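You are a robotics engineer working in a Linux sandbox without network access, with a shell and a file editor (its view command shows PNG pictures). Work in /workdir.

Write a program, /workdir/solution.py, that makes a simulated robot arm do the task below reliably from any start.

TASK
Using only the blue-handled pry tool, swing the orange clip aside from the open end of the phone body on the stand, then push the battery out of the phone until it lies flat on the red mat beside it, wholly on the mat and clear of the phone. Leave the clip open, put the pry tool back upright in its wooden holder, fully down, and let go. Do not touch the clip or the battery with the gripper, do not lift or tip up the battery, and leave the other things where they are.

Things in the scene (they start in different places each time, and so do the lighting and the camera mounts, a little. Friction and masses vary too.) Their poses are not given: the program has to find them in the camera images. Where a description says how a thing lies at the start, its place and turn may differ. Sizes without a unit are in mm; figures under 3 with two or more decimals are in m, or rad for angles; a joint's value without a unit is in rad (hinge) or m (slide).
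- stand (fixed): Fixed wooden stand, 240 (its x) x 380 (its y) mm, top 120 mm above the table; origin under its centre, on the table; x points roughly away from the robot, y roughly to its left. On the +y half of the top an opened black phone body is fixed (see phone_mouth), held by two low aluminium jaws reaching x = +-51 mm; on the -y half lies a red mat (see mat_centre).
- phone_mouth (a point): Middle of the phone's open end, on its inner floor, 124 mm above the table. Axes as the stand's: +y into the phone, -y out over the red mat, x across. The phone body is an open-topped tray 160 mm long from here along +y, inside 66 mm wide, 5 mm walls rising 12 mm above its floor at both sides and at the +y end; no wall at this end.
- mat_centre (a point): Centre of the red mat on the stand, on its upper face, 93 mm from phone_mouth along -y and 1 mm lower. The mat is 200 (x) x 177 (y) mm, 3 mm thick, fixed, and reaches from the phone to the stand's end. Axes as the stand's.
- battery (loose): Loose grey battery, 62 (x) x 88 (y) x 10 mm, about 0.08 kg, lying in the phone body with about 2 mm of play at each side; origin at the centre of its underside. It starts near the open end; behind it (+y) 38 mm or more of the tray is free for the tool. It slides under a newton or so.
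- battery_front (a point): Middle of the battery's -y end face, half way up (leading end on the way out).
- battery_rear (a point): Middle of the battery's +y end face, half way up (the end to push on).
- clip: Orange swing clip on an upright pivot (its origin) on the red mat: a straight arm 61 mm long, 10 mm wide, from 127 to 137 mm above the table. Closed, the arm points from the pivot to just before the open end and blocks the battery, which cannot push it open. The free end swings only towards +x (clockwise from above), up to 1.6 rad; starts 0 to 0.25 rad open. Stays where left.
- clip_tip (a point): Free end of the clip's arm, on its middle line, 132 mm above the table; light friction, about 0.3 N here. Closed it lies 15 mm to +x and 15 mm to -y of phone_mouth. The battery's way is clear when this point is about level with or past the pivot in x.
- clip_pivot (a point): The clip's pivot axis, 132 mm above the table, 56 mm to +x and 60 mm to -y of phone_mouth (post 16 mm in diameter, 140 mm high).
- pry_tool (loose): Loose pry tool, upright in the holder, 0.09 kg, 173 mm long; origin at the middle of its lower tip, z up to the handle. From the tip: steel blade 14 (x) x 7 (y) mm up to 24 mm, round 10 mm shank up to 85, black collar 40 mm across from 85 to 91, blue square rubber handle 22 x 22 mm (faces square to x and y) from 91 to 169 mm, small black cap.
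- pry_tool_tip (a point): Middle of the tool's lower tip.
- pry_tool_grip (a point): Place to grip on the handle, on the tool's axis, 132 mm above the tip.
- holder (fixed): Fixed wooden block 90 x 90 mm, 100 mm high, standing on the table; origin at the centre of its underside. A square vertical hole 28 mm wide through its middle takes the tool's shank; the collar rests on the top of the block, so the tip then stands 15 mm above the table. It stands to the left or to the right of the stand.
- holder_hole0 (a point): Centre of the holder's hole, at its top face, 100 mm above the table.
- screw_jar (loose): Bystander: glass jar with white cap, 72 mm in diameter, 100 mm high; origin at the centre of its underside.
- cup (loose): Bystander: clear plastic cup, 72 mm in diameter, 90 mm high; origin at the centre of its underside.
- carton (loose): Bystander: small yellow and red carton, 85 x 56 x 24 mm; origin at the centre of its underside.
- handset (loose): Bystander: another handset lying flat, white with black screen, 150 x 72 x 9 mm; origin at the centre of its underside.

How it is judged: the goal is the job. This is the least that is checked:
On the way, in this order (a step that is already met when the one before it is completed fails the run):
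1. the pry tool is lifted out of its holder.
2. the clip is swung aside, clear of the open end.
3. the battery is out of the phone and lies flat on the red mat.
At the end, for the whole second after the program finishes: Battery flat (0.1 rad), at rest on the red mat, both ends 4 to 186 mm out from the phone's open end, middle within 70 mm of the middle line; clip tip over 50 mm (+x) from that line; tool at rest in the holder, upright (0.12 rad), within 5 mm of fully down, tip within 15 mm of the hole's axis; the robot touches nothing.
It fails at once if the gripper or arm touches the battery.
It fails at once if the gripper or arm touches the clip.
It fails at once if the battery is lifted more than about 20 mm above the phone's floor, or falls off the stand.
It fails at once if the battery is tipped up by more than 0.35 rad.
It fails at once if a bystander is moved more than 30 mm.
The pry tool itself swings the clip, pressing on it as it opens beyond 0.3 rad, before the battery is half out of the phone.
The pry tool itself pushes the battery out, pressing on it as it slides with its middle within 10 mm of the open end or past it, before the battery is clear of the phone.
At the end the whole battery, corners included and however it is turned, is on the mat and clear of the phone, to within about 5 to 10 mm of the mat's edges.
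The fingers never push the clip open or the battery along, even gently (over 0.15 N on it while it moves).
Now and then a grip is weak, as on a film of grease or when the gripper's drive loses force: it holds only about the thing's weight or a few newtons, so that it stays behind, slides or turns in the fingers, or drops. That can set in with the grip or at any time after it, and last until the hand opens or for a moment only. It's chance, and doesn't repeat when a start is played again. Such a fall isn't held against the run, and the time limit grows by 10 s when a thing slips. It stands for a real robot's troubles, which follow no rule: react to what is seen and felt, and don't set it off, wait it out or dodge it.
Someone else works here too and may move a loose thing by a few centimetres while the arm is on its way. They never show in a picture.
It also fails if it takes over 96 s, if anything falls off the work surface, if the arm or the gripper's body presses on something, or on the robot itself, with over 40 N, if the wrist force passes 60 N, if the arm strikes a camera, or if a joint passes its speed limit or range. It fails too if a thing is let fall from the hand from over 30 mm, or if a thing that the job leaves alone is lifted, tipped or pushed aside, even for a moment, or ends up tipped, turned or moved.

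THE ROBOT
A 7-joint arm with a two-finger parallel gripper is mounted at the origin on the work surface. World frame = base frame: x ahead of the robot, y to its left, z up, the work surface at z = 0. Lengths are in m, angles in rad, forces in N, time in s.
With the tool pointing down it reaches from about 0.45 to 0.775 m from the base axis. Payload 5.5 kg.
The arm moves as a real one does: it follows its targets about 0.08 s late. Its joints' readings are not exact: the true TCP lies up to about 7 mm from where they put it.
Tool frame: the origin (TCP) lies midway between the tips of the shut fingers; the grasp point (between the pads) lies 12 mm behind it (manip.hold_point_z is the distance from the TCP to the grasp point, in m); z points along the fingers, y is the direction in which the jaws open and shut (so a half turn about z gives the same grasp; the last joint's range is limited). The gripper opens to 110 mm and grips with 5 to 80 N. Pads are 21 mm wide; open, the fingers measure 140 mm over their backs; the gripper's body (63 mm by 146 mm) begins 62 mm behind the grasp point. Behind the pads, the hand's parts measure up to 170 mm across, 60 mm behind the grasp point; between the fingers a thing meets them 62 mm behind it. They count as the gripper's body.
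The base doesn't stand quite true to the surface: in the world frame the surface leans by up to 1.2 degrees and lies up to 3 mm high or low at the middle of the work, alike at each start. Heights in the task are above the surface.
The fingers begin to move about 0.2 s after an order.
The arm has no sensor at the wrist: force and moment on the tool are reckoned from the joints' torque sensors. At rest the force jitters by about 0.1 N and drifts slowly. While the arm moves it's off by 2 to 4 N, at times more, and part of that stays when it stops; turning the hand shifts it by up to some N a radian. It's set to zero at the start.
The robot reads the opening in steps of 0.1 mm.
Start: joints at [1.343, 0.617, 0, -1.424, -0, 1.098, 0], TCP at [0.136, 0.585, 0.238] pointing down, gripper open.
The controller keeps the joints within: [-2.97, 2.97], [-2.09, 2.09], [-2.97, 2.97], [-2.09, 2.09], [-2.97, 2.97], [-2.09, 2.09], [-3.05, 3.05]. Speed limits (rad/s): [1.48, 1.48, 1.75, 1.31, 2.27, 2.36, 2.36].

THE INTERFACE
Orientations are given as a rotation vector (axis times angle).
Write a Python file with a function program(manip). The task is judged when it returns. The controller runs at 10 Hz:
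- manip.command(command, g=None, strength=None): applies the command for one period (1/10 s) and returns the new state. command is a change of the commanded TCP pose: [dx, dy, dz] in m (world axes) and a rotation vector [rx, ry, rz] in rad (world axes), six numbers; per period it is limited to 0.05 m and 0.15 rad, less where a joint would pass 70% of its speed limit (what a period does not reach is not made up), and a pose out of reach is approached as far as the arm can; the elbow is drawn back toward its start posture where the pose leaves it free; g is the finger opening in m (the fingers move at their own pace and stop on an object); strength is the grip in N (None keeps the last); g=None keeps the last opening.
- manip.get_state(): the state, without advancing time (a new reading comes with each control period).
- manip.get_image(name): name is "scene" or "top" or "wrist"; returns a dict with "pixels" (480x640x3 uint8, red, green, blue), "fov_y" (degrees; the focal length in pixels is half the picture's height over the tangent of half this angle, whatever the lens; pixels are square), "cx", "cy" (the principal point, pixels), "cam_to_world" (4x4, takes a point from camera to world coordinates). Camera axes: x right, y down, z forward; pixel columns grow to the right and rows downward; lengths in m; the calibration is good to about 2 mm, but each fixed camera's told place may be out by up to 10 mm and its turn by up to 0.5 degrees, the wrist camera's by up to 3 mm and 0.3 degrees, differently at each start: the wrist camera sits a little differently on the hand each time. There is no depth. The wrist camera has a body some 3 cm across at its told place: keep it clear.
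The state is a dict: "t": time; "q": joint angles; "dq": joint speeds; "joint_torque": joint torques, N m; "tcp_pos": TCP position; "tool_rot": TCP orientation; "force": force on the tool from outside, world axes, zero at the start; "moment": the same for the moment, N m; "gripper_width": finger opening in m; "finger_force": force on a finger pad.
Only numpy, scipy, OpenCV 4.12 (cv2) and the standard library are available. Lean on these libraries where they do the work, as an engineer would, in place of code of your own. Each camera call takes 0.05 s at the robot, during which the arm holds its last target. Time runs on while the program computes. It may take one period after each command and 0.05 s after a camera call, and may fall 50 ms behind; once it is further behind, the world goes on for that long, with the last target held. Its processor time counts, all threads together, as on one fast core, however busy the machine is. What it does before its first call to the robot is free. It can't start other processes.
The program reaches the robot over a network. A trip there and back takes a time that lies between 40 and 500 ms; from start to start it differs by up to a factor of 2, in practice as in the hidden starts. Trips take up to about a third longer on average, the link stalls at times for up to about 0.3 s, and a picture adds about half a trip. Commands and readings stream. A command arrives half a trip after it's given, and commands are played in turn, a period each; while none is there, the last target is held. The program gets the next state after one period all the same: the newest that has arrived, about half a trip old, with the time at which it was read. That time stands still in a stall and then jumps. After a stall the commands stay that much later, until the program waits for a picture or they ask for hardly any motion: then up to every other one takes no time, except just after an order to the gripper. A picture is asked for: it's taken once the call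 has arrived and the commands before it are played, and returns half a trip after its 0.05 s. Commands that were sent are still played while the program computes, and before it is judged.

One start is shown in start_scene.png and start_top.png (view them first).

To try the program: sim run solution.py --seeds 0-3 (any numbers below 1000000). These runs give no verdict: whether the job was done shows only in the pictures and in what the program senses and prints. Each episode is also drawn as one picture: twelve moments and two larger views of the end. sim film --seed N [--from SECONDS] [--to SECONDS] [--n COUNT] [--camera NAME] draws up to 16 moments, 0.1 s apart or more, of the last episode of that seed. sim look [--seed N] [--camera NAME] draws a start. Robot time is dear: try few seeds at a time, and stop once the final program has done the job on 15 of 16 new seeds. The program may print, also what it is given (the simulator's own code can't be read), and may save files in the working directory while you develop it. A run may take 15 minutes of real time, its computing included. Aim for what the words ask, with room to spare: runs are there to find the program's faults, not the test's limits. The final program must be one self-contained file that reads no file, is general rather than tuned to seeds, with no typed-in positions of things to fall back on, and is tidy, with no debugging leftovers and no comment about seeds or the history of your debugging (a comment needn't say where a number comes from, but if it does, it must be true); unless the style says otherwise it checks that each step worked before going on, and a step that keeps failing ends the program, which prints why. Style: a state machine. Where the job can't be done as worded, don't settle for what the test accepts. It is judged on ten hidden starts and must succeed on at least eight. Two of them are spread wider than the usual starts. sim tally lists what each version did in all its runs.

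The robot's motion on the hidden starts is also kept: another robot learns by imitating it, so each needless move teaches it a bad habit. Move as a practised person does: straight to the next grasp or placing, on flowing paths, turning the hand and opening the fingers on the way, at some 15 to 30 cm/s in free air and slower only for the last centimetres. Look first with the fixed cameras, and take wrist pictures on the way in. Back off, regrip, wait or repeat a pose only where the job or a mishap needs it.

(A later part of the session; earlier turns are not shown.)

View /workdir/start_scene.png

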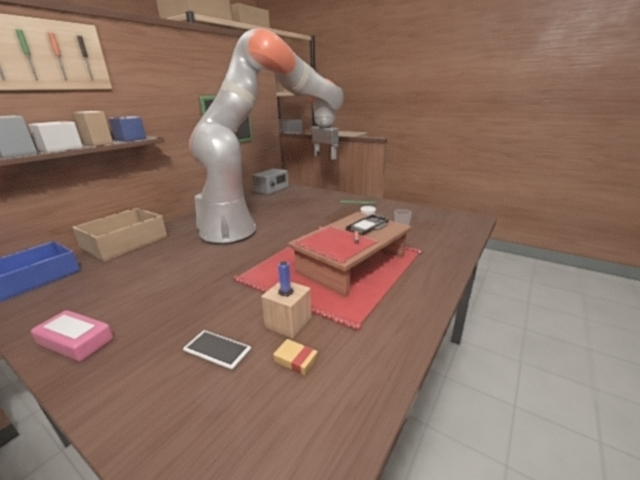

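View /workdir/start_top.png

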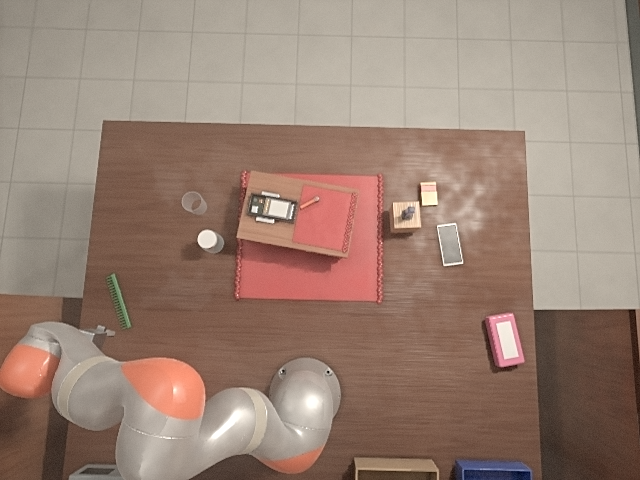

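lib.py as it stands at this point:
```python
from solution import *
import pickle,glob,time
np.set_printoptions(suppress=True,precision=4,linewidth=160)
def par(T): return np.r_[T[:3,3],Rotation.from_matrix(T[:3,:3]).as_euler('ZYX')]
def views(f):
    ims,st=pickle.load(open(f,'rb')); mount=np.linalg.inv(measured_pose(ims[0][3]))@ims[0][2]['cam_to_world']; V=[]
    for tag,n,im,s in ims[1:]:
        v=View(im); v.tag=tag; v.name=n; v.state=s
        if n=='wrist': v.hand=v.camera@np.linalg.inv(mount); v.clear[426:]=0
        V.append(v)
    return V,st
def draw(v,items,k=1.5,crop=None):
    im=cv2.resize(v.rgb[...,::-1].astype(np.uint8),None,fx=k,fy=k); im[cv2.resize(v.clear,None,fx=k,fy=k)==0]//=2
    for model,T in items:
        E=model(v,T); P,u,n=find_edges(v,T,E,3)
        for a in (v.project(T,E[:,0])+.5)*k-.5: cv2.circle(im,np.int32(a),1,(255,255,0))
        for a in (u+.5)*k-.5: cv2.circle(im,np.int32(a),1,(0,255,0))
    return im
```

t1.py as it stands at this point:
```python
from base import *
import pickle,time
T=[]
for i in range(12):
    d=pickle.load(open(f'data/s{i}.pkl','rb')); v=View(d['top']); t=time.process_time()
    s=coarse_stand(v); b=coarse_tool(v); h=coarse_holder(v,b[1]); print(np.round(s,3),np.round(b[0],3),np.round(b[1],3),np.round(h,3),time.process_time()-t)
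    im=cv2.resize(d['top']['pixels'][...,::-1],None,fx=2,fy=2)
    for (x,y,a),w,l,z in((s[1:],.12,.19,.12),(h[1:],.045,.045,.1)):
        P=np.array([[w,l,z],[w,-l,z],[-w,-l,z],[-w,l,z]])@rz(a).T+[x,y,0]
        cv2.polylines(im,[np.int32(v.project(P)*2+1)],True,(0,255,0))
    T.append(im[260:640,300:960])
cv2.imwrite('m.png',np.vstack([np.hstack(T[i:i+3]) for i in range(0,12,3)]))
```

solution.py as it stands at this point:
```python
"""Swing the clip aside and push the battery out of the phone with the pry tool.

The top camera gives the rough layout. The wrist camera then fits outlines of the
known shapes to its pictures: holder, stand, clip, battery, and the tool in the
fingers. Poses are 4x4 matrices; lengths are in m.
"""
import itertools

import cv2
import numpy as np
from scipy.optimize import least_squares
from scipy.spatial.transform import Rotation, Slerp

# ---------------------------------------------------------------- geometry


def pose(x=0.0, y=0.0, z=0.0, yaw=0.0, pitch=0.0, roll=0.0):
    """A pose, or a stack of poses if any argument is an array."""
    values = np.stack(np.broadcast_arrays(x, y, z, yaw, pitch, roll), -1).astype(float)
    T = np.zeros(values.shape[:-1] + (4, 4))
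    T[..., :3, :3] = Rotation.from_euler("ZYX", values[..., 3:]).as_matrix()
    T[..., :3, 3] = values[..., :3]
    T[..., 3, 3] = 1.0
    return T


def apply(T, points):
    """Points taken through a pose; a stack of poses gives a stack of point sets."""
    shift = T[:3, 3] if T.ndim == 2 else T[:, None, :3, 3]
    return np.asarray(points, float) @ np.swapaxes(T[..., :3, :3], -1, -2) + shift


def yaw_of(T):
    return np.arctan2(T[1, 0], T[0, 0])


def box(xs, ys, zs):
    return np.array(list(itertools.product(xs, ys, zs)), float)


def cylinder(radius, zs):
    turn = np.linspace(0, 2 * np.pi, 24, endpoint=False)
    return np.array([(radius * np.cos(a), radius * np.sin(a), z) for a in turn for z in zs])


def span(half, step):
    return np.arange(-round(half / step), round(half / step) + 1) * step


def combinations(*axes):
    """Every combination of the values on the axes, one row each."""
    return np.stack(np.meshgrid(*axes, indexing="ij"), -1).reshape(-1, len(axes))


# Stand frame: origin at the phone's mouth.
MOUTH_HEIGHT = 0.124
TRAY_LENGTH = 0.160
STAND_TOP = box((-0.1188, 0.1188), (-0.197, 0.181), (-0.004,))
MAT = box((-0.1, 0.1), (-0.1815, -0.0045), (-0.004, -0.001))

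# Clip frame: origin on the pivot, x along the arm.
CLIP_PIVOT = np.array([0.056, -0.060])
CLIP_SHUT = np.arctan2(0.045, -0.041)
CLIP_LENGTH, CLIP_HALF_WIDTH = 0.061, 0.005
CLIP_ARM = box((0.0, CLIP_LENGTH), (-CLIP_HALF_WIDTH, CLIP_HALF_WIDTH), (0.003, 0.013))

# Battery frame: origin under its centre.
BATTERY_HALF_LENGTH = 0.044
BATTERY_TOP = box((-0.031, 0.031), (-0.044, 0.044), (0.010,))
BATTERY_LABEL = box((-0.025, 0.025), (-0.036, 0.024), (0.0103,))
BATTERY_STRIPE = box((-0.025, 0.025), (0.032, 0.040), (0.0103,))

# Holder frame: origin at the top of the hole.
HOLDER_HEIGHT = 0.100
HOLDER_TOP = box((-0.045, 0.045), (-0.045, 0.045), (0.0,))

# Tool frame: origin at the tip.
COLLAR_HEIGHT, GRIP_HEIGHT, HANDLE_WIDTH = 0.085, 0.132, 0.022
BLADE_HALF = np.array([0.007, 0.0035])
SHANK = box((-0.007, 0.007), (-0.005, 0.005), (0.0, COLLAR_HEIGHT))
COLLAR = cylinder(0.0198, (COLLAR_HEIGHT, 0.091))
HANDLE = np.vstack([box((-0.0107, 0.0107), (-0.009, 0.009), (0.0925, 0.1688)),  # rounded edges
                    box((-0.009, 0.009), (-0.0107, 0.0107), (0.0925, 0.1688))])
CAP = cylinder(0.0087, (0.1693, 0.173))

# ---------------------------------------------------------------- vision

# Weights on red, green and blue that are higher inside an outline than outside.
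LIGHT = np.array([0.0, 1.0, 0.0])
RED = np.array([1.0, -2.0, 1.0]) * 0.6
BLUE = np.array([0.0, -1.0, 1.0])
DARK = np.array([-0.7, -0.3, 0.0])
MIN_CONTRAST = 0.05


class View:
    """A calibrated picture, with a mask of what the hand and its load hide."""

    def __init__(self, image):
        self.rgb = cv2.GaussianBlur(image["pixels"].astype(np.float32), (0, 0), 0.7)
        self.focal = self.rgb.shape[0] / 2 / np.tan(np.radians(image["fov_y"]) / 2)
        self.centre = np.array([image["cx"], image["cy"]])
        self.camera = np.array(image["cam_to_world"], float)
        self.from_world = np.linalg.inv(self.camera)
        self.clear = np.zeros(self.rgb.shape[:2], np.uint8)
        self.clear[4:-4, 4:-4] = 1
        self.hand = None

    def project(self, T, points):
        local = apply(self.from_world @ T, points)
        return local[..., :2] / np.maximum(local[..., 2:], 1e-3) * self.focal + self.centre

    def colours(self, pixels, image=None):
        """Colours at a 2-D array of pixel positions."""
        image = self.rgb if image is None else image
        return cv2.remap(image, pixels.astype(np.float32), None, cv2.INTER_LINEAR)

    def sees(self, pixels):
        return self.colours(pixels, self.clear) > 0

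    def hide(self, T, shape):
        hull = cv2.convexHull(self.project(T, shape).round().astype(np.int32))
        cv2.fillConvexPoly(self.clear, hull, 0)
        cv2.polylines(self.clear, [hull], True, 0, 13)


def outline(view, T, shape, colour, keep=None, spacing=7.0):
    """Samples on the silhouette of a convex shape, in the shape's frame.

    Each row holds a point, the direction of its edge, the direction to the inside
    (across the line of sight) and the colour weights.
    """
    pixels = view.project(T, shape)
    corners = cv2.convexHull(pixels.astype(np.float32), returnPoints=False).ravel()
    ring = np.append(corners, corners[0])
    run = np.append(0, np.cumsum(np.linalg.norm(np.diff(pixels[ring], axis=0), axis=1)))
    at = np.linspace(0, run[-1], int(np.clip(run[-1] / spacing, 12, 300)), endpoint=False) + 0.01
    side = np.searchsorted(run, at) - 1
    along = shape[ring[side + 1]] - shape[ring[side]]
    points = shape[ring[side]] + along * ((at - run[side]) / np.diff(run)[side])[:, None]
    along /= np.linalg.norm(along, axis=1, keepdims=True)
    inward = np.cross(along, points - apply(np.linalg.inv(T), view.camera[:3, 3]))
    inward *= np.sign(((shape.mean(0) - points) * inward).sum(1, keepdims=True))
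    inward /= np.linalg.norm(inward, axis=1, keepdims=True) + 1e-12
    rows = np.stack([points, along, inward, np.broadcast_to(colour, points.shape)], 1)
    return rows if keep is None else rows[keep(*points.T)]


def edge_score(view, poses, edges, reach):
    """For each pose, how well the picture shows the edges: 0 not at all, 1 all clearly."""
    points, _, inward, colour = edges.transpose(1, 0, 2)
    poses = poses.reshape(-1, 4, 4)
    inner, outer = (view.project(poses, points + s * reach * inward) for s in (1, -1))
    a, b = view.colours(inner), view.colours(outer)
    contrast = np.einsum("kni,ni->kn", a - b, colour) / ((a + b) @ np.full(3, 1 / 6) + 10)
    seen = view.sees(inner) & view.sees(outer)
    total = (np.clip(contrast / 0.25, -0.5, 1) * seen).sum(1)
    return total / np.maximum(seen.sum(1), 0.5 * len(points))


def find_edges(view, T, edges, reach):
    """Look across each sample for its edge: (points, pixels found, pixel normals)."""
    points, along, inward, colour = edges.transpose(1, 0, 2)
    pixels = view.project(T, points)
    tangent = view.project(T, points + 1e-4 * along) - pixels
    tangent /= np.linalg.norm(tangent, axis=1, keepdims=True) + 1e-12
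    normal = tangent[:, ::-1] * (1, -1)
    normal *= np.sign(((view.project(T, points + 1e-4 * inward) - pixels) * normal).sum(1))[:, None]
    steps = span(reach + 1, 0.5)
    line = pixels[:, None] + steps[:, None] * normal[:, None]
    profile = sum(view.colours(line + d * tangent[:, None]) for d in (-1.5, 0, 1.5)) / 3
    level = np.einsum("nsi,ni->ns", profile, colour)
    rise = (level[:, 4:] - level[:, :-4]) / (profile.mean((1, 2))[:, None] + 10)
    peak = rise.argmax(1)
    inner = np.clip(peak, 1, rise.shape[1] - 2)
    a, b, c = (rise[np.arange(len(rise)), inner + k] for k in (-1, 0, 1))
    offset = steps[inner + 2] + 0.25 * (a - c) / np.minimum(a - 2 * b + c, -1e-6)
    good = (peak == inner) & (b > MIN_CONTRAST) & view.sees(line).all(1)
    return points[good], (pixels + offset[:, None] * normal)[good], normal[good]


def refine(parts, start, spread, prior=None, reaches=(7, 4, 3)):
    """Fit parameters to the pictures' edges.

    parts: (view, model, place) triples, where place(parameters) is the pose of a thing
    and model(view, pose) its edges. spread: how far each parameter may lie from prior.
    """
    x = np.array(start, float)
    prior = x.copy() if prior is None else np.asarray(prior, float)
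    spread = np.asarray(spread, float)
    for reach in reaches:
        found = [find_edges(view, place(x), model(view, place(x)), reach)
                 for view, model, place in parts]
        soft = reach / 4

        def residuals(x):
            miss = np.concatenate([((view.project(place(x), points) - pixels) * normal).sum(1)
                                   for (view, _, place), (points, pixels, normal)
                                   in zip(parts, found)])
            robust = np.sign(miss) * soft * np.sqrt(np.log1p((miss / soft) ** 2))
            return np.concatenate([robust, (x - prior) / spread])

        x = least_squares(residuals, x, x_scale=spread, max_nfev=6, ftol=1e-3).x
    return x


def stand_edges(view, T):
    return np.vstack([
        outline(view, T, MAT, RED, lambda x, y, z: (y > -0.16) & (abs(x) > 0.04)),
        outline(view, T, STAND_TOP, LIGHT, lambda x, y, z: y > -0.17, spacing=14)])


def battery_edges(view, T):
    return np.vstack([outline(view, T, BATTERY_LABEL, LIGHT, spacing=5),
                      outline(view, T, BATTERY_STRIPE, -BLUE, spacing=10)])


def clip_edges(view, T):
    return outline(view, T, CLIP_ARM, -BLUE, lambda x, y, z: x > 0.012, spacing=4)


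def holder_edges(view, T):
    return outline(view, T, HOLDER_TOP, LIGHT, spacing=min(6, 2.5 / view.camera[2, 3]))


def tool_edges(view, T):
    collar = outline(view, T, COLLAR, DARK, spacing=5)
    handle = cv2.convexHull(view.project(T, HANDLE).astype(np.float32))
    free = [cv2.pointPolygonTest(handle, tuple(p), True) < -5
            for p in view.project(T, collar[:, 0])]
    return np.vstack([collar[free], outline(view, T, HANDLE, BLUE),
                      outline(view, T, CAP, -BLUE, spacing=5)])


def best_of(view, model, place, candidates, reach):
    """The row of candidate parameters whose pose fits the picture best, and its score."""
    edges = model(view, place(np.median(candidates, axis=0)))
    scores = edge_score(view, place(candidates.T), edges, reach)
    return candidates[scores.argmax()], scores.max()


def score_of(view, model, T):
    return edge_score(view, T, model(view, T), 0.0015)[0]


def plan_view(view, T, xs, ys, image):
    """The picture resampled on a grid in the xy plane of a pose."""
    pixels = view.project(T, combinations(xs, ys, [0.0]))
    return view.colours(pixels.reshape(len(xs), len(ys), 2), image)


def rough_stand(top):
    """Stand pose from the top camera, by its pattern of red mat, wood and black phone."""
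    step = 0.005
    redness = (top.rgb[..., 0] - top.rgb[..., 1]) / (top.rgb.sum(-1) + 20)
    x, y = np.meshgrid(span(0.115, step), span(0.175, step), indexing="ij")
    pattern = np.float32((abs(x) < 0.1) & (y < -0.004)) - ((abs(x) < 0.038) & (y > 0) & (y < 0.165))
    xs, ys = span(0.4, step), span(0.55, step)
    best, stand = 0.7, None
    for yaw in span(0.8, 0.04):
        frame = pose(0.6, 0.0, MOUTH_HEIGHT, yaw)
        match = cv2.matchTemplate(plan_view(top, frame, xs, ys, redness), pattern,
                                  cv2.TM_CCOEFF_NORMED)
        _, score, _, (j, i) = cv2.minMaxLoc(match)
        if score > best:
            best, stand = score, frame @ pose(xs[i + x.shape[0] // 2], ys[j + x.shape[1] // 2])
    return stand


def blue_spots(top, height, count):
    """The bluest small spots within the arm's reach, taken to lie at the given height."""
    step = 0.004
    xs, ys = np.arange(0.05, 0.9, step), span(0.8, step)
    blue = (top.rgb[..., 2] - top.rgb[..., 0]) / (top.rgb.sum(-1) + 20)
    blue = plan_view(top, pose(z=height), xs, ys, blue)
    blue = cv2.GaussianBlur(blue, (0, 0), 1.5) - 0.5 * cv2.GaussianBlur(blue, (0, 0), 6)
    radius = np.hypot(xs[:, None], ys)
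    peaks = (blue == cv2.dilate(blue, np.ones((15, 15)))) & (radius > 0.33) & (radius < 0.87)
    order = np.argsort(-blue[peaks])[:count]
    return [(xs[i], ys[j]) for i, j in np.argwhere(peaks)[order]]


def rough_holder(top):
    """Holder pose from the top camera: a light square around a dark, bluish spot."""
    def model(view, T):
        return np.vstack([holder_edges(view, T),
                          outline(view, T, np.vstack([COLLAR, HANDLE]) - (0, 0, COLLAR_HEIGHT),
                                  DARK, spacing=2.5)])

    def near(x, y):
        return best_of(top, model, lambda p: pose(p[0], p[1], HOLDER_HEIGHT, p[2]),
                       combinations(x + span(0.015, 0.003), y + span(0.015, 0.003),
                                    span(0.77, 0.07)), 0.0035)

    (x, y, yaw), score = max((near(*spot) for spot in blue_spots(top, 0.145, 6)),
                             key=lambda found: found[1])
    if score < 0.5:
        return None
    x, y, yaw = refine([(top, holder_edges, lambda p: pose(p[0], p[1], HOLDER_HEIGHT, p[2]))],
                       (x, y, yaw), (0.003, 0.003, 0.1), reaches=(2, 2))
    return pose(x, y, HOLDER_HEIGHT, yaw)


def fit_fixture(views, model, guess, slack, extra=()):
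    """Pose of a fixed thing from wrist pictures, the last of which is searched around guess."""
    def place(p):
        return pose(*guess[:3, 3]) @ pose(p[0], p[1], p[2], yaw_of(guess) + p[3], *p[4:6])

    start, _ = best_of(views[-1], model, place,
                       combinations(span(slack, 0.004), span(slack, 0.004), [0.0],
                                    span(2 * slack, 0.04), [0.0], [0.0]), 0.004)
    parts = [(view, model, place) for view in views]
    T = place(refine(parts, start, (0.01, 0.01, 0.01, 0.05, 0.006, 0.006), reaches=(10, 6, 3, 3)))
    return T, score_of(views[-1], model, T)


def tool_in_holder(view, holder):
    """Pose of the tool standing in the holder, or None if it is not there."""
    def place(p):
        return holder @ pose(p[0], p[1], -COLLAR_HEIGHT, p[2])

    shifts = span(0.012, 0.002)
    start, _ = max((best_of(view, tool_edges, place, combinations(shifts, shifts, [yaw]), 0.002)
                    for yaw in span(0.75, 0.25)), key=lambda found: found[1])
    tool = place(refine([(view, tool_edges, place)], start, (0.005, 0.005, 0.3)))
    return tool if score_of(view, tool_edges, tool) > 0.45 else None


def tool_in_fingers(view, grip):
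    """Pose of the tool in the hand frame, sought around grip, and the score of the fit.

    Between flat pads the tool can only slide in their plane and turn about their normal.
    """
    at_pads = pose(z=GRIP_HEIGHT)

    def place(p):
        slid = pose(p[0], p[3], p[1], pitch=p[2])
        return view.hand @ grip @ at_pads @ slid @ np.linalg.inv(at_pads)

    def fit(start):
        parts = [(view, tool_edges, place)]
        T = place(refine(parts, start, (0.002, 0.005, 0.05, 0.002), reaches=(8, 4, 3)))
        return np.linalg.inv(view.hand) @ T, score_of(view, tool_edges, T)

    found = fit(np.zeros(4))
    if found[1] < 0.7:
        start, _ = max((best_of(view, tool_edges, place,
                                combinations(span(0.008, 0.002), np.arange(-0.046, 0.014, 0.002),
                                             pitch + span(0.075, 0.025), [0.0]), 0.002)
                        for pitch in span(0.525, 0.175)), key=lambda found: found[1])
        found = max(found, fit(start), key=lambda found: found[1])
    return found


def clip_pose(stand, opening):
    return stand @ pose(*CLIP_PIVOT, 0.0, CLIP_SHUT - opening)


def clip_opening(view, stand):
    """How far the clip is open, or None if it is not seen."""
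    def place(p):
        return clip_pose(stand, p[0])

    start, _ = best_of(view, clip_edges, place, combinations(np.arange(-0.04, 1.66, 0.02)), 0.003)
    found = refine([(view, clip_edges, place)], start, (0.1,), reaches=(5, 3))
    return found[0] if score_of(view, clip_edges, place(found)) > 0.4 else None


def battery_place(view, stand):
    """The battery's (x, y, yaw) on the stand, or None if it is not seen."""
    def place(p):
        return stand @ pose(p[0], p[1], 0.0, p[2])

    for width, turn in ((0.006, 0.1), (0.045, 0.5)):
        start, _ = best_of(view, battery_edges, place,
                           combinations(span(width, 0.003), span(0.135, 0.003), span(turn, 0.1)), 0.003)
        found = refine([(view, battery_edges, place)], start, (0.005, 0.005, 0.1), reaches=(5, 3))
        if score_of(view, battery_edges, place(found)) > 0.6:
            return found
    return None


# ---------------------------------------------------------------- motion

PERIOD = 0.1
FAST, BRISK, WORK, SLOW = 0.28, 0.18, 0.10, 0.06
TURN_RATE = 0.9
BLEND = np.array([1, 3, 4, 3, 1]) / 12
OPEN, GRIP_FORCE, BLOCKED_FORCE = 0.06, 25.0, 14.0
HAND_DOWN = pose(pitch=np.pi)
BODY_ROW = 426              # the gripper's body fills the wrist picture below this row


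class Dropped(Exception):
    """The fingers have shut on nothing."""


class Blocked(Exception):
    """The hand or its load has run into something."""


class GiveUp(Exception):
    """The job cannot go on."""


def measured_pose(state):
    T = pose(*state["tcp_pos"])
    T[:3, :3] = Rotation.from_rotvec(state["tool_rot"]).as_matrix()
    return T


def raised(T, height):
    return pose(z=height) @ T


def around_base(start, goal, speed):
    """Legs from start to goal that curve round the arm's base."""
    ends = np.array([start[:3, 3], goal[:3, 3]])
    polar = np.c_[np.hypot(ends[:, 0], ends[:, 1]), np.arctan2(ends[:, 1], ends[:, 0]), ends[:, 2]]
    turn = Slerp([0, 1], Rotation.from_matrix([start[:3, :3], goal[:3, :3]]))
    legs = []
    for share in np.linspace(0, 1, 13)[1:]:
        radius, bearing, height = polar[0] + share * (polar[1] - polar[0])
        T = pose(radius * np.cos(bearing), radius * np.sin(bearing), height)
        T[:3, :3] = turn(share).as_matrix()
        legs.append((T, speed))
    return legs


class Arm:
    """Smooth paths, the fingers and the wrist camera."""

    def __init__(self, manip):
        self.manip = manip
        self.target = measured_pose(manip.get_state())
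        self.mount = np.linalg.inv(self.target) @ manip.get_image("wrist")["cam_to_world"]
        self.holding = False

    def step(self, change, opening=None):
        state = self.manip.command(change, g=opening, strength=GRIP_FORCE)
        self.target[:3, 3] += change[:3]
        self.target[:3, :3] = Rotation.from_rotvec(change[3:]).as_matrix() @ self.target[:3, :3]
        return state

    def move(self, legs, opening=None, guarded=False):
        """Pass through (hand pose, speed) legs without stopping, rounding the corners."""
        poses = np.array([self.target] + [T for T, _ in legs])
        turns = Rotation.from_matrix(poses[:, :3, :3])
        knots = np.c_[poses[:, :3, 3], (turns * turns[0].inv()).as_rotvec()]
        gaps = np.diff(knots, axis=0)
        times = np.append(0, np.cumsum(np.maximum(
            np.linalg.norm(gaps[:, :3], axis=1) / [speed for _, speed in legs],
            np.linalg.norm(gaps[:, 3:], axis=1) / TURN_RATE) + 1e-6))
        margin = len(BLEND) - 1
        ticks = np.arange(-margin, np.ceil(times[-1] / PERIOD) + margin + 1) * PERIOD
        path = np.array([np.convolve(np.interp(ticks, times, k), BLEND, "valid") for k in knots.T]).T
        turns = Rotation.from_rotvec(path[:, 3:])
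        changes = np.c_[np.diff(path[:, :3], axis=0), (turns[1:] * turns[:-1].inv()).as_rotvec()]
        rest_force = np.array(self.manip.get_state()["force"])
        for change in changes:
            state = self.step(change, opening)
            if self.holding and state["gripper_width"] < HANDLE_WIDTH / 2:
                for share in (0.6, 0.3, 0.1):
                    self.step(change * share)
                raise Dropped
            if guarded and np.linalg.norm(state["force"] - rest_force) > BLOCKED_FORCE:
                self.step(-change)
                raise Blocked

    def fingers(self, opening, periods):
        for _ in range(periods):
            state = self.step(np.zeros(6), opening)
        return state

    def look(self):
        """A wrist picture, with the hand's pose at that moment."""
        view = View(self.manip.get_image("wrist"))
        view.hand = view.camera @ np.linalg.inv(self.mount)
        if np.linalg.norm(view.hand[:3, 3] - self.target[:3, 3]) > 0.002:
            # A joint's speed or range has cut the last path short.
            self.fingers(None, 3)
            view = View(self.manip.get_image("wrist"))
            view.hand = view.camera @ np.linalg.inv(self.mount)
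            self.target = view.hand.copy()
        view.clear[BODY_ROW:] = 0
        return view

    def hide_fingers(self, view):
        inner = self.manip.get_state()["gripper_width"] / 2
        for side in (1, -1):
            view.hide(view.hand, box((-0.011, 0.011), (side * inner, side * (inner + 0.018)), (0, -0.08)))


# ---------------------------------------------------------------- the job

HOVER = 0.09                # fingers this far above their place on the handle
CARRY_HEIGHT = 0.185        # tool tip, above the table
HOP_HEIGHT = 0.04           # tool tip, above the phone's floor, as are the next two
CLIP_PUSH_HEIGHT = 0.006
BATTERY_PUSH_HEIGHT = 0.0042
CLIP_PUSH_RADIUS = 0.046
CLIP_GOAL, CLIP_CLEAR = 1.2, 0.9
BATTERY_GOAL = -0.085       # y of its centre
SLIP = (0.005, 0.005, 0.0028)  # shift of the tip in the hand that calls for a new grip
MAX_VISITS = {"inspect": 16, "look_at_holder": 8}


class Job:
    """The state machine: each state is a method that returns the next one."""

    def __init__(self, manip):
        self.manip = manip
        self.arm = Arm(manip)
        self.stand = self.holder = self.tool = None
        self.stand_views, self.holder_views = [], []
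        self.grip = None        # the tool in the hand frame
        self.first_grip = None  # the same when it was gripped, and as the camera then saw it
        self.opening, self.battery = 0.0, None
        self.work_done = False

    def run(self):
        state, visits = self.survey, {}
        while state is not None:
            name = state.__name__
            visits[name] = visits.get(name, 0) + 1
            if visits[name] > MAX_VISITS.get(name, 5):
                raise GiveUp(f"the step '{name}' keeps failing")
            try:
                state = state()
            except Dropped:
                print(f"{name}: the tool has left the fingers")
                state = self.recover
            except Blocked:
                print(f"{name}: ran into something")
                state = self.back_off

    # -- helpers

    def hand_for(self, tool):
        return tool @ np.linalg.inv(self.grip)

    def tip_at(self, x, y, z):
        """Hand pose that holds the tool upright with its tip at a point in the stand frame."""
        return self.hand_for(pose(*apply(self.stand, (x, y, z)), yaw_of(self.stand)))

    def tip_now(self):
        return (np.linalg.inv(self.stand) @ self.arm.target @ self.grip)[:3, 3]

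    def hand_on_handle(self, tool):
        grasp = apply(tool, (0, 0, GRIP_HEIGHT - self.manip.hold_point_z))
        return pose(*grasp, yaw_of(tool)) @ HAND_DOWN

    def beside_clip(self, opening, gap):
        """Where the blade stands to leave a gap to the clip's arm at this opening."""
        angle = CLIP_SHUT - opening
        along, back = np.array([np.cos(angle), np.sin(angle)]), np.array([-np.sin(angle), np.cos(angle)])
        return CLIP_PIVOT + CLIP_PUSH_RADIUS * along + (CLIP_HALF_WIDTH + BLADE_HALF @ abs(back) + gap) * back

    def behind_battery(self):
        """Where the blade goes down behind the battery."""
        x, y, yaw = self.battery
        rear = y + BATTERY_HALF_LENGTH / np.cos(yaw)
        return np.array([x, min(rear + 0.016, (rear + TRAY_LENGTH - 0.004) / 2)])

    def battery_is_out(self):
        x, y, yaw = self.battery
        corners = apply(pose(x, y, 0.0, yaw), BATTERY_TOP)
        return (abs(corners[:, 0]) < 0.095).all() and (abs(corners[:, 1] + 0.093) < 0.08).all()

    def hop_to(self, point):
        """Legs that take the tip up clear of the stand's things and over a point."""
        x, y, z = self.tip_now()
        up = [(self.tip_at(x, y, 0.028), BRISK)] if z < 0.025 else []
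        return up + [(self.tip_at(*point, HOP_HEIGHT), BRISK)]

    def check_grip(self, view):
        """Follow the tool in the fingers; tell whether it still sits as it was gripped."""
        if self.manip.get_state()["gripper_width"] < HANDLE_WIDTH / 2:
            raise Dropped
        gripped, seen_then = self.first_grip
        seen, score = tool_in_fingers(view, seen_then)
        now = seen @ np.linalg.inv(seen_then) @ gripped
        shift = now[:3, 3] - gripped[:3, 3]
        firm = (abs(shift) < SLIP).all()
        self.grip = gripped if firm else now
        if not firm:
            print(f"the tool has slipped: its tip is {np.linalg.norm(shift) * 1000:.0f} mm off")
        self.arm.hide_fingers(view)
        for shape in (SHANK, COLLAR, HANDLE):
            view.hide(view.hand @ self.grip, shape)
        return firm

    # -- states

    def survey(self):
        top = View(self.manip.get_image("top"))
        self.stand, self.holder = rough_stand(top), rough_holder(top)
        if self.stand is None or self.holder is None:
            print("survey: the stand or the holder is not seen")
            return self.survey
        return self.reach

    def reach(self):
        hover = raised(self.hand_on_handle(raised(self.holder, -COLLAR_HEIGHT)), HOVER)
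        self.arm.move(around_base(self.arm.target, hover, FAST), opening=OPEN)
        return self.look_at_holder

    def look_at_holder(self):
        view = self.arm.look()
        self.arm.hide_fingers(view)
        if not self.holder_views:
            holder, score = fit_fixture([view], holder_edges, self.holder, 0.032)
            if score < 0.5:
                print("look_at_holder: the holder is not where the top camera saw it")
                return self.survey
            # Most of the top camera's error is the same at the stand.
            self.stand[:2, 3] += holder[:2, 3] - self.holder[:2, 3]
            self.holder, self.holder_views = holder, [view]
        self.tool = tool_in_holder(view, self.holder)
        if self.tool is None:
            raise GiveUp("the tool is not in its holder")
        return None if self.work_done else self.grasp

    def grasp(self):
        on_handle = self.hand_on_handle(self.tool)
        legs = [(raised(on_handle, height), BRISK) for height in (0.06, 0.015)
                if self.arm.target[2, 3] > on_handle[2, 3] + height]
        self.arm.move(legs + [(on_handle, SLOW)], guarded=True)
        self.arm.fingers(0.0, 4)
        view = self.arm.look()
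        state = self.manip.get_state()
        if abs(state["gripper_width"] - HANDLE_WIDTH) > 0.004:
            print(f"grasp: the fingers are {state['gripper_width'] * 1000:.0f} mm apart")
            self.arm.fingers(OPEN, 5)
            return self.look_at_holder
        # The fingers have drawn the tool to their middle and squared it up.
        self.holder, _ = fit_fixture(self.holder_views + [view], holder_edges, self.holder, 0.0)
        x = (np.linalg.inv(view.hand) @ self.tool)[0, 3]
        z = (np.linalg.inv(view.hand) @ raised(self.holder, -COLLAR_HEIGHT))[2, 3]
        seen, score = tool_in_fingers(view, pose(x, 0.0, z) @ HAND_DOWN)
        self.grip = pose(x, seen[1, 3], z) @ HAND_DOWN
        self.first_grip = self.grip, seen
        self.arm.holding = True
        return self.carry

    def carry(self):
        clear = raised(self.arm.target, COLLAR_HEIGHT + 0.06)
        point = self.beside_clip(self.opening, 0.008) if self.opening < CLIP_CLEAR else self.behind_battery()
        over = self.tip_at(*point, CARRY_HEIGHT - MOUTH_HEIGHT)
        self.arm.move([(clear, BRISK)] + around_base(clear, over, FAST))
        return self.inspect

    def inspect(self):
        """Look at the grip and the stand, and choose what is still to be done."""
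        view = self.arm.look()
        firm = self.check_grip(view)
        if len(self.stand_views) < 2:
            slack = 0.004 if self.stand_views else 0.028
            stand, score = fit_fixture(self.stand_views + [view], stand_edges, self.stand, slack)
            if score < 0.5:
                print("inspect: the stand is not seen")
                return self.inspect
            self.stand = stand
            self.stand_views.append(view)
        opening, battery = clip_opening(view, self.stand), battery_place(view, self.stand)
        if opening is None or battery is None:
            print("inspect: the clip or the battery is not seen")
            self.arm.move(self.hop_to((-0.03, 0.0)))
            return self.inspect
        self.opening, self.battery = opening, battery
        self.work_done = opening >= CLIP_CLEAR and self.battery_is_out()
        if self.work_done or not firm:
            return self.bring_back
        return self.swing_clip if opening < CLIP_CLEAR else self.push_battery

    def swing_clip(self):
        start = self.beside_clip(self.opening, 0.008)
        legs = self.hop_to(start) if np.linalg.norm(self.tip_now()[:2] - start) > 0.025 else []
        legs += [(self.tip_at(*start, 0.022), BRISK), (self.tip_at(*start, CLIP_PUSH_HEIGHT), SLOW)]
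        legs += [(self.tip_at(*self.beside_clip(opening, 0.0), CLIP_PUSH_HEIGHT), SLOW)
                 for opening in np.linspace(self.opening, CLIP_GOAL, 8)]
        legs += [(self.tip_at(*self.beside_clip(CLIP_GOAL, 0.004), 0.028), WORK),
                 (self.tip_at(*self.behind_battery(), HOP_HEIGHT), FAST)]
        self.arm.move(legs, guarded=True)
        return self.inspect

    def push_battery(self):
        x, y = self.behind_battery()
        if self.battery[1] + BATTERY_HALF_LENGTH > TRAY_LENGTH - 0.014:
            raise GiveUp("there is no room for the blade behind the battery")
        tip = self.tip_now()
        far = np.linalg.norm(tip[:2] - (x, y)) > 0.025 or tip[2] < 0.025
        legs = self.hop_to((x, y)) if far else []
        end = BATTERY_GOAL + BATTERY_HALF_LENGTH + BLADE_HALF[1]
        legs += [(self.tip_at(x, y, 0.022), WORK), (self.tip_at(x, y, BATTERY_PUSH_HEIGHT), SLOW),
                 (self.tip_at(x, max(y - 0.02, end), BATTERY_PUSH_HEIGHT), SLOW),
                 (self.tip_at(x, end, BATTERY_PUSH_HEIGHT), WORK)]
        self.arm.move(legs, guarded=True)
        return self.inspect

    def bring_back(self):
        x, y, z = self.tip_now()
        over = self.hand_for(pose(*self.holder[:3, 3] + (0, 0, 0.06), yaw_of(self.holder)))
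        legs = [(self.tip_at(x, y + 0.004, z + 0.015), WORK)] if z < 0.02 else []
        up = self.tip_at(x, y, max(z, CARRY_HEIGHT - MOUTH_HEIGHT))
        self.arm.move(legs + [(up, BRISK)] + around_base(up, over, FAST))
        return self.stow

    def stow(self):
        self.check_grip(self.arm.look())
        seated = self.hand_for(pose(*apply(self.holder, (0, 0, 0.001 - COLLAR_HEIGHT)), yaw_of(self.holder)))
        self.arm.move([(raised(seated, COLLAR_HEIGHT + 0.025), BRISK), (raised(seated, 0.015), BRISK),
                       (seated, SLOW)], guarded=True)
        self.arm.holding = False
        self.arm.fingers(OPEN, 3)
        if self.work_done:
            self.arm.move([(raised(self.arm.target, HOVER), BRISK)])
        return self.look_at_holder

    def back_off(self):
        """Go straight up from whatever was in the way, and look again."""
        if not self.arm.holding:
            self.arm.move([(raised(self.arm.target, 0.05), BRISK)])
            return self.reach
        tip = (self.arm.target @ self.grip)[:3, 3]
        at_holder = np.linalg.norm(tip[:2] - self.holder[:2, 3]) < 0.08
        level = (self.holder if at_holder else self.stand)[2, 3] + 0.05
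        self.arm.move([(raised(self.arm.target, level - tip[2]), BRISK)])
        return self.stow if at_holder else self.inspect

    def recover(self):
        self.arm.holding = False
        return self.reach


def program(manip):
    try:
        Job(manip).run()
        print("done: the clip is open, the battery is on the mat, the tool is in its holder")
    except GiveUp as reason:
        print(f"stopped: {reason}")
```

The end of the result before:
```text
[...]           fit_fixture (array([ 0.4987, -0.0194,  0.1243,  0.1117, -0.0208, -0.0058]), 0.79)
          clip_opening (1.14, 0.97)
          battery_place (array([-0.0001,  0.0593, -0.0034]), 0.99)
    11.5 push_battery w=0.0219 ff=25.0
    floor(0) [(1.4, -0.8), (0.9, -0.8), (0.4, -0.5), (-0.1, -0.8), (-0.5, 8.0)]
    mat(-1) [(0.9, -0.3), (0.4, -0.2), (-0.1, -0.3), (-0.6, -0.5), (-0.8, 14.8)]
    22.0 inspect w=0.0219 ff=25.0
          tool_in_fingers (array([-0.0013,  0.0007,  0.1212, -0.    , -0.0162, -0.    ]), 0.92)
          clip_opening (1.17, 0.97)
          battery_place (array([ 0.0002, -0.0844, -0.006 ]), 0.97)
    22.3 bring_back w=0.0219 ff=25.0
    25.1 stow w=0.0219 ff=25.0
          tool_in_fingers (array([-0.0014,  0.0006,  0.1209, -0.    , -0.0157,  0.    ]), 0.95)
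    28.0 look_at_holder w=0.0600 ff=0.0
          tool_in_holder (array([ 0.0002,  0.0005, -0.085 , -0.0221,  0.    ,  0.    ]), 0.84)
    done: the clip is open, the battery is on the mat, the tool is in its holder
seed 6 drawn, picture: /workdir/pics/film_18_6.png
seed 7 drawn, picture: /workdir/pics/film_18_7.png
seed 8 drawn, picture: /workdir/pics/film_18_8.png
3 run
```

```bash
cd /workdir; cat > t9.py <<'E'
from lib import *
out=[]
for f in sorted(glob.glob('data/log*'))[-3:]:
    V,st=views(f); G=rough_holder(V[0]); H,s=fit_fixture([V[1]],holder_edges,G,.032); print(f,par(G),par(H),s)
    out.append(np.hstack([draw(v,[(holder_edges,H)],1.5)[50:600,200:800] for v in (V[1],V[2],[v for v in V if v.tag=='stow'][0])]))
    l=None
    for tag,c,g,s in st:
        if l is not None and abs(s['finger_force']-l)>1: print('  ',tag,round(s['t'],1),round(s['finger_force'],1),s['gripper_width'])
        l=s['finger_force']
cv2.imwrite('m.png',np.vstack(out))
E
python3 t9.py
```

View /workdir/m.png

```text
data/log_1799217571227.pkl [ 0.475   0.4221  0.1    -0.1662  0.      0.    ] [ 0.4848  0.4298  0.0971 -0.169  -0.0011  0.0001] 0.674040995269553
   carry 4.9 25.0 0.021888
data/log_1799217574372.pkl [ 0.3684  0.4429  0.1    -0.2213  0.      0.    ] [ 0.3671  0.456   0.0941 -0.223  -0.0033  0.0012] 0.9163564024829557
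   carry 5.1 25.0 0.021888
   stow 27.1 0.0 0.041838
data/log_1799217585836.pkl [ 0.3328  0.418   0.1    -0.3354  0.      0.    ] [ 0.3349  0.4287  0.0952 -0.3424 -0.0042  0.0011] 0.8910528317903641
   carry 5.2 24.9 0.021888
   swing_clip 10.8 11.6 0.022002
   grasp 30.2 0.0 0.05985
   carry 31.4 24.9 0.022002
   stow 42.4 0.0 0.044802
```

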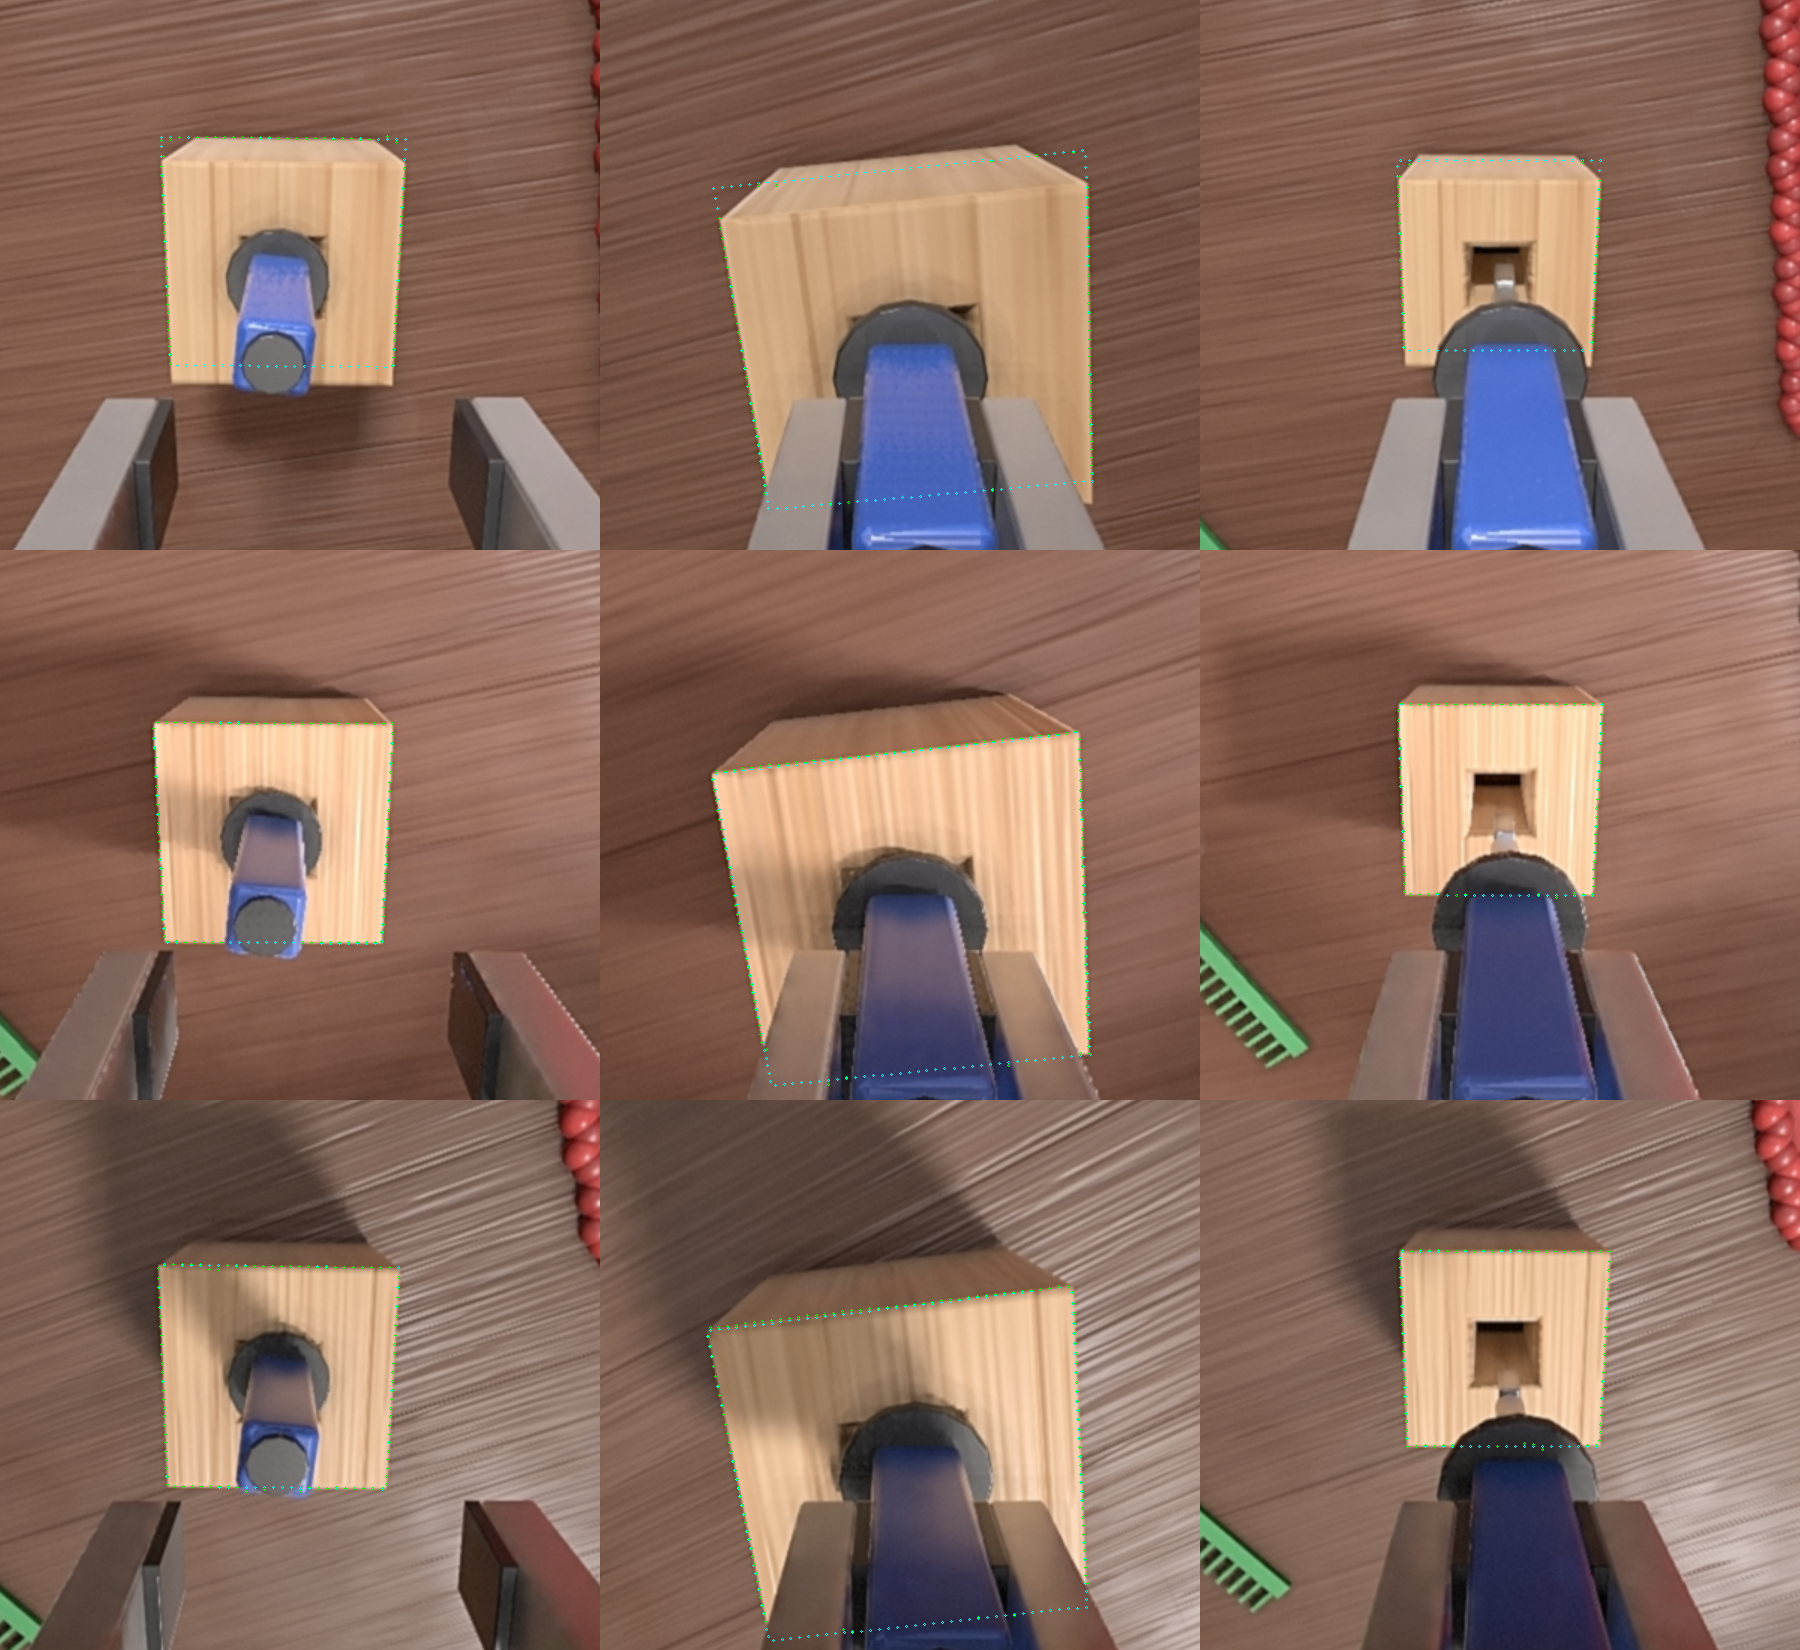

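```bash
cd /workdir; python3 - <<'E'
s=open('p1.py').read()
s=s.replace("HOLDER_TOP = box((-0.045, 0.045), (-0.045, 0.045), (0.0,))","HOLDER = box((-0.045, 0.045), (-0.045, 0.045), (-HOLDER_HEIGHT, 0.0))")
s=s.replace("    return outline(view, T, HOLDER_TOP, LIGHT, spacing=min(6, 2.5 / view.camera[2, 3]))",'''    """The top's edges that stand against the table; a side in view may be as light as the top."""
    return outline(view, T, HOLDER, LIGHT, lambda x, y, z: z > -1e-6, spacing=5)''')
s=s.replace('''        return np.vstack([holder_edges(view, T),
                          outline(view, T, np.vstack([COLLAR, HANDLE]) - (0, 0, COLLAR_HEIGHT),
                                  DARK, spacing=2.5)])
''','''        tool = np.vstack([COLLAR, HANDLE]) - (0, 0, COLLAR_HEIGHT)
        return np.vstack([outline(view, T, HOLDER[1::2], LIGHT, spacing=3),
                          outline(view, T, tool, DARK, spacing=3)])

    def place(p):
        return pose(p[0], p[1], HOLDER_HEIGHT, p[2])
''')
a=s.index("    def near(x, y):"); b=s.index("def fit_fixture")
s=s[:a]+'''    shifts = span(0.012, 0.003)
    start, score = max((best_of(top, model, place,
                                combinations(x + shifts, y + shifts, span(0.75, 0.125)), 0.004)
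                        for x, y in blue_spots(top, 0.145, 6)), key=lambda found: found[1])
    if score < 0.5:
        return None
    return place(refine([(top, model, place)], start, (0.003, 0.003, 0.1), reaches=(2, 2)))


'''+s[b:]
s=s.replace("xs, ys = np.arange(0.05, 0.9, step)","xs, ys = np.arange(0.15, 0.9, step)")
open('p1.py','w').write(s)
s=open('p2.py').read()
s=s.replace("OPEN, GRIP_FORCE, BLOCKED_FORCE = 0.06, 25.0, 14.0","OPEN = 0.06\nGRIP_FORCE, WEAK_FORCE, FULL_FORCE, BLOCKED_FORCE = 25.0, 18.0, 80.0, 14.0")
s=s.replace('''class Blocked(''','''class Weakened(Exception):
    """The pads press much less than they were told to."""


class Blocked(''')
s=s.replace('''        self.holding = False

    def step(self, change, opening=None):
        state = self.manip.command(change, g=opening, strength=GRIP_FORCE)
''','''        self.holding = self.weak = False

    def step(self, change, opening=None):
        state = self.manip.command(change, g=opening, strength=FULL_FORCE if self.weak else GRIP_FORCE)
        self.weak = self.holding and (self.weak or state["finger_force"] < WEAK_FORCE)
''')
s=s.replace("opening=None, guarded=False):","opening=None, guarded=False, needs_grip=False):")
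s=s.replace('''            if self.holding and state["gripper_width"] < HANDLE_WIDTH / 2:
                for share in (0.6, 0.3, 0.1):
                    self.step(change * share)
                raise Dropped
''','''            dropped = self.holding and state["gripper_width"] < HANDLE_WIDTH / 2
            if dropped or (needs_grip and self.weak):
                for share in (0.75, 0.5, 0.25):
                    self.step(change * share)
                raise Dropped if dropped else Weakened
''')
s=s.replace('''            except Blocked:''','''            except Weakened:
                print(f"{name}: the grip has weakened")
                state = self.bring_back
            except Blocked:''')
s=s.replace("around_base(clear, over, FAST))","around_base(clear, over, FAST), needs_grip=True)")
s=s.replace('''HANDLE_WIDTH) > 0.004:
            print(f"grasp: the fingers are {state['gripper_width'] * 1000:.0f} mm apart")
''','''HANDLE_WIDTH) > 0.004 or state["finger_force"] < WEAK_FORCE:
            print(f"grasp: {state['finger_force']:.0f} N with the fingers "
                  f"{state['gripper_width'] * 1000:.0f} mm apart")
''').replace('''        state = self.manip.get_state()
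        if abs(''','''        state = self.arm.fingers(0.0, 1)
        if abs(''').replace("self.arm.fingers(0.0, 4)","self.arm.fingers(0.0, 4)")
s=s.replace('''        self.holder, _ = fit_fixture(self.holder_views + [view], holder_edges, self.holder, 0.0)
''','').replace('''        self.arm.holding = True
''','''        self.arm.holding = True
''').replace('''        z = (np.linalg.inv(view.hand) @ raised(self.holder, -COLLAR_HEIGHT))[2, 3]
''','''        z = (np.linalg.inv(view.hand) @ raised(self.holder, -COLLAR_HEIGHT))[2, 3]
''')
s=s.replace('''        x, y, z = self.tip_now()
        over = self.hand_for(pose(*self.holder[:3, 3] + (0, 0, 0.06), yaw_of(self.holder)))
''','''        if self.tip_from_hole() < 0.008:
            return self.stow
        x, y, z = self.tip_now()
        over = self.tool_over_hole(0.06)
''').replace('''        up = self.tip_at(x, y, max(z, CARRY_HEIGHT - MOUTH_HEIGHT))
''','''        up = raised(self.arm.target, max(CARRY_HEIGHT - MOUTH_HEIGHT - z, 0.0))
''')
s=s.replace('''        seated = self.hand_for(pose(*apply(self.holder, (0, 0, 0.001 - COLLAR_HEIGHT)), yaw_of(self.holder)))
        self.arm.move([(raised(seated, COLLAR_HEIGHT + 0.025), BRISK), (raised(seated, 0.015), BRISK),
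                       (seated, SLOW)], guarded=True)
        self.arm.holding = False
''','''        tip_height = (self.arm.target @ self.grip)[2, 3] - self.holder[2, 3]
        legs = [(self.tool_over_hole(height), speed)
                for height, speed in ((0.025, BRISK), (-0.005, WORK), (-0.07, BRISK)) if height < tip_height]
        self.arm.move(legs + [(self.tool_over_hole(0.001 - COLLAR_HEIGHT), SLOW)], guarded=True)
        self.arm.holding = False
''')
s=s.replace('''    def hand_on_handle(''','''    def tool_over_hole(self, height):
        return self.hand_for(pose(*apply(self.holder, (0, 0, height)), yaw_of(self.holder)))

    def tip_from_hole(self):
        return np.linalg.norm((self.arm.target @ self.grip - self.holder)[:2, 3])

    def hand_on_handle(''')
s=s.replace('''        at_holder = np.linalg.norm(tip[:2] - self.holder[:2, 3]) < 0.08''','''        at_holder = self.tip_from_hole() < 0.08''')
s=s.replace('''        # The fingers have drawn the tool to their middle and squared it up.
''','''        # The fingers have drawn the tool to their middle and squared it up.
''')
open('p2.py','w').write(s)
E
cat p1.py p2.py > solution.py; cat solution.py dbg.py > dev.py
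cat > t10.py <<'E'
from lib import *
for i in range(12):
    v=View(pickle.load(open(f'data/s{i}.pkl','rb'))['top']); t=time.process_time(); print(par(rough_holder(v))[:4],round(time.process_time()-t,2))
for f in sorted(glob.glob('data/log*')):
    V,st=views(f); G=rough_holder(V[0]); print(par(G))
    for v in (V[1],[v for v in V if v.tag=='stow'][0],V[-1]):
        H,s=fit_fixture([v],holder_edges,G,.032); print('   ',v.tag,par(H),s)
E
python3 t10.py
```

```text
[ 0.5063  0.3873  0.1    -0.1143] 0.13
[ 0.4539 -0.3819  0.1     0.2447] 0.12
[ 0.5885 -0.3641  0.1    -0.051 ] 0.12
[ 0.5718 -0.3767  0.1    -0.0348] 0.12
[ 0.4087  0.4029  0.1    -0.0486] 0.12
[ 0.4449  0.3946  0.1    -0.046 ] 0.12
[ 0.3329  0.4178  0.1    -0.3364] 0.12
[ 0.4749  0.4221  0.1    -0.165 ] 0.12
[ 0.3684  0.4427  0.1    -0.2243] 0.12
[ 0.4525 -0.359   0.1    -0.355 ] 0.12
[ 0.4121 -0.3422  0.1     0.0487] 0.11
[ 0.3314 -0.4252  0.1     0.1121] 0.12
[ 0.5885 -0.3641  0.1    -0.0534  0.      0.    ]
    look_at_holder [ 0.5826 -0.364   0.1052 -0.0519 -0.0027 -0.001 ] 0.8857279436545101
    stow [ 0.5753 -0.3637  0.1057 -0.0531 -0.0009 -0.0011] 0.7906212270773936
    look_at_holder [ 0.5824 -0.3642  0.1058 -0.0516 -0.0028 -0.0003] 0.865533058887847
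[ 0.4749  0.4221  0.1    -0.1652  0.      0.    ]
    look_at_holder [ 0.477   0.4311  0.0971 -0.1689 -0.0015  0.0003] 0.923479813054866
    stow [ 0.4774  0.4309  0.0977 -0.1693 -0.0009  0.0002] 0.7365353115816655
    stow [ 0.4774  0.4309  0.0977 -0.1693 -0.0009  0.0002] 0.7365353115816655
[ 0.3683  0.4427  0.1    -0.2229  0.      0.    ]
    look_at_holder [ 0.3673  0.4559  0.0944 -0.2228 -0.0012  0.0014] 0.8800908203612888
    stow [ 0.3727  0.4546  0.095  -0.226  -0.0005 -0.0004] 0.7562772866771262
    look_at_holder [ 0.3678  0.4558  0.095  -0.2245 -0.0021  0.0006] 0.8718675607330021
[ 0.3329  0.4178  0.1    -0.3373  0.      0.    ]
    look_at_holder [ 0.3352  0.4286  0.0954 -0.3415 -0.0013  0.0011] 0.8571800783193357
    stow [ 0.3356  0.4286  0.0959 -0.3424 -0.0008  0.0015] 0.7697695763311141
    look_at_holder [ 0.3355  0.4284  0.0955 -0.3423 -0.0015  0.0024] 0.8491952840800233
```

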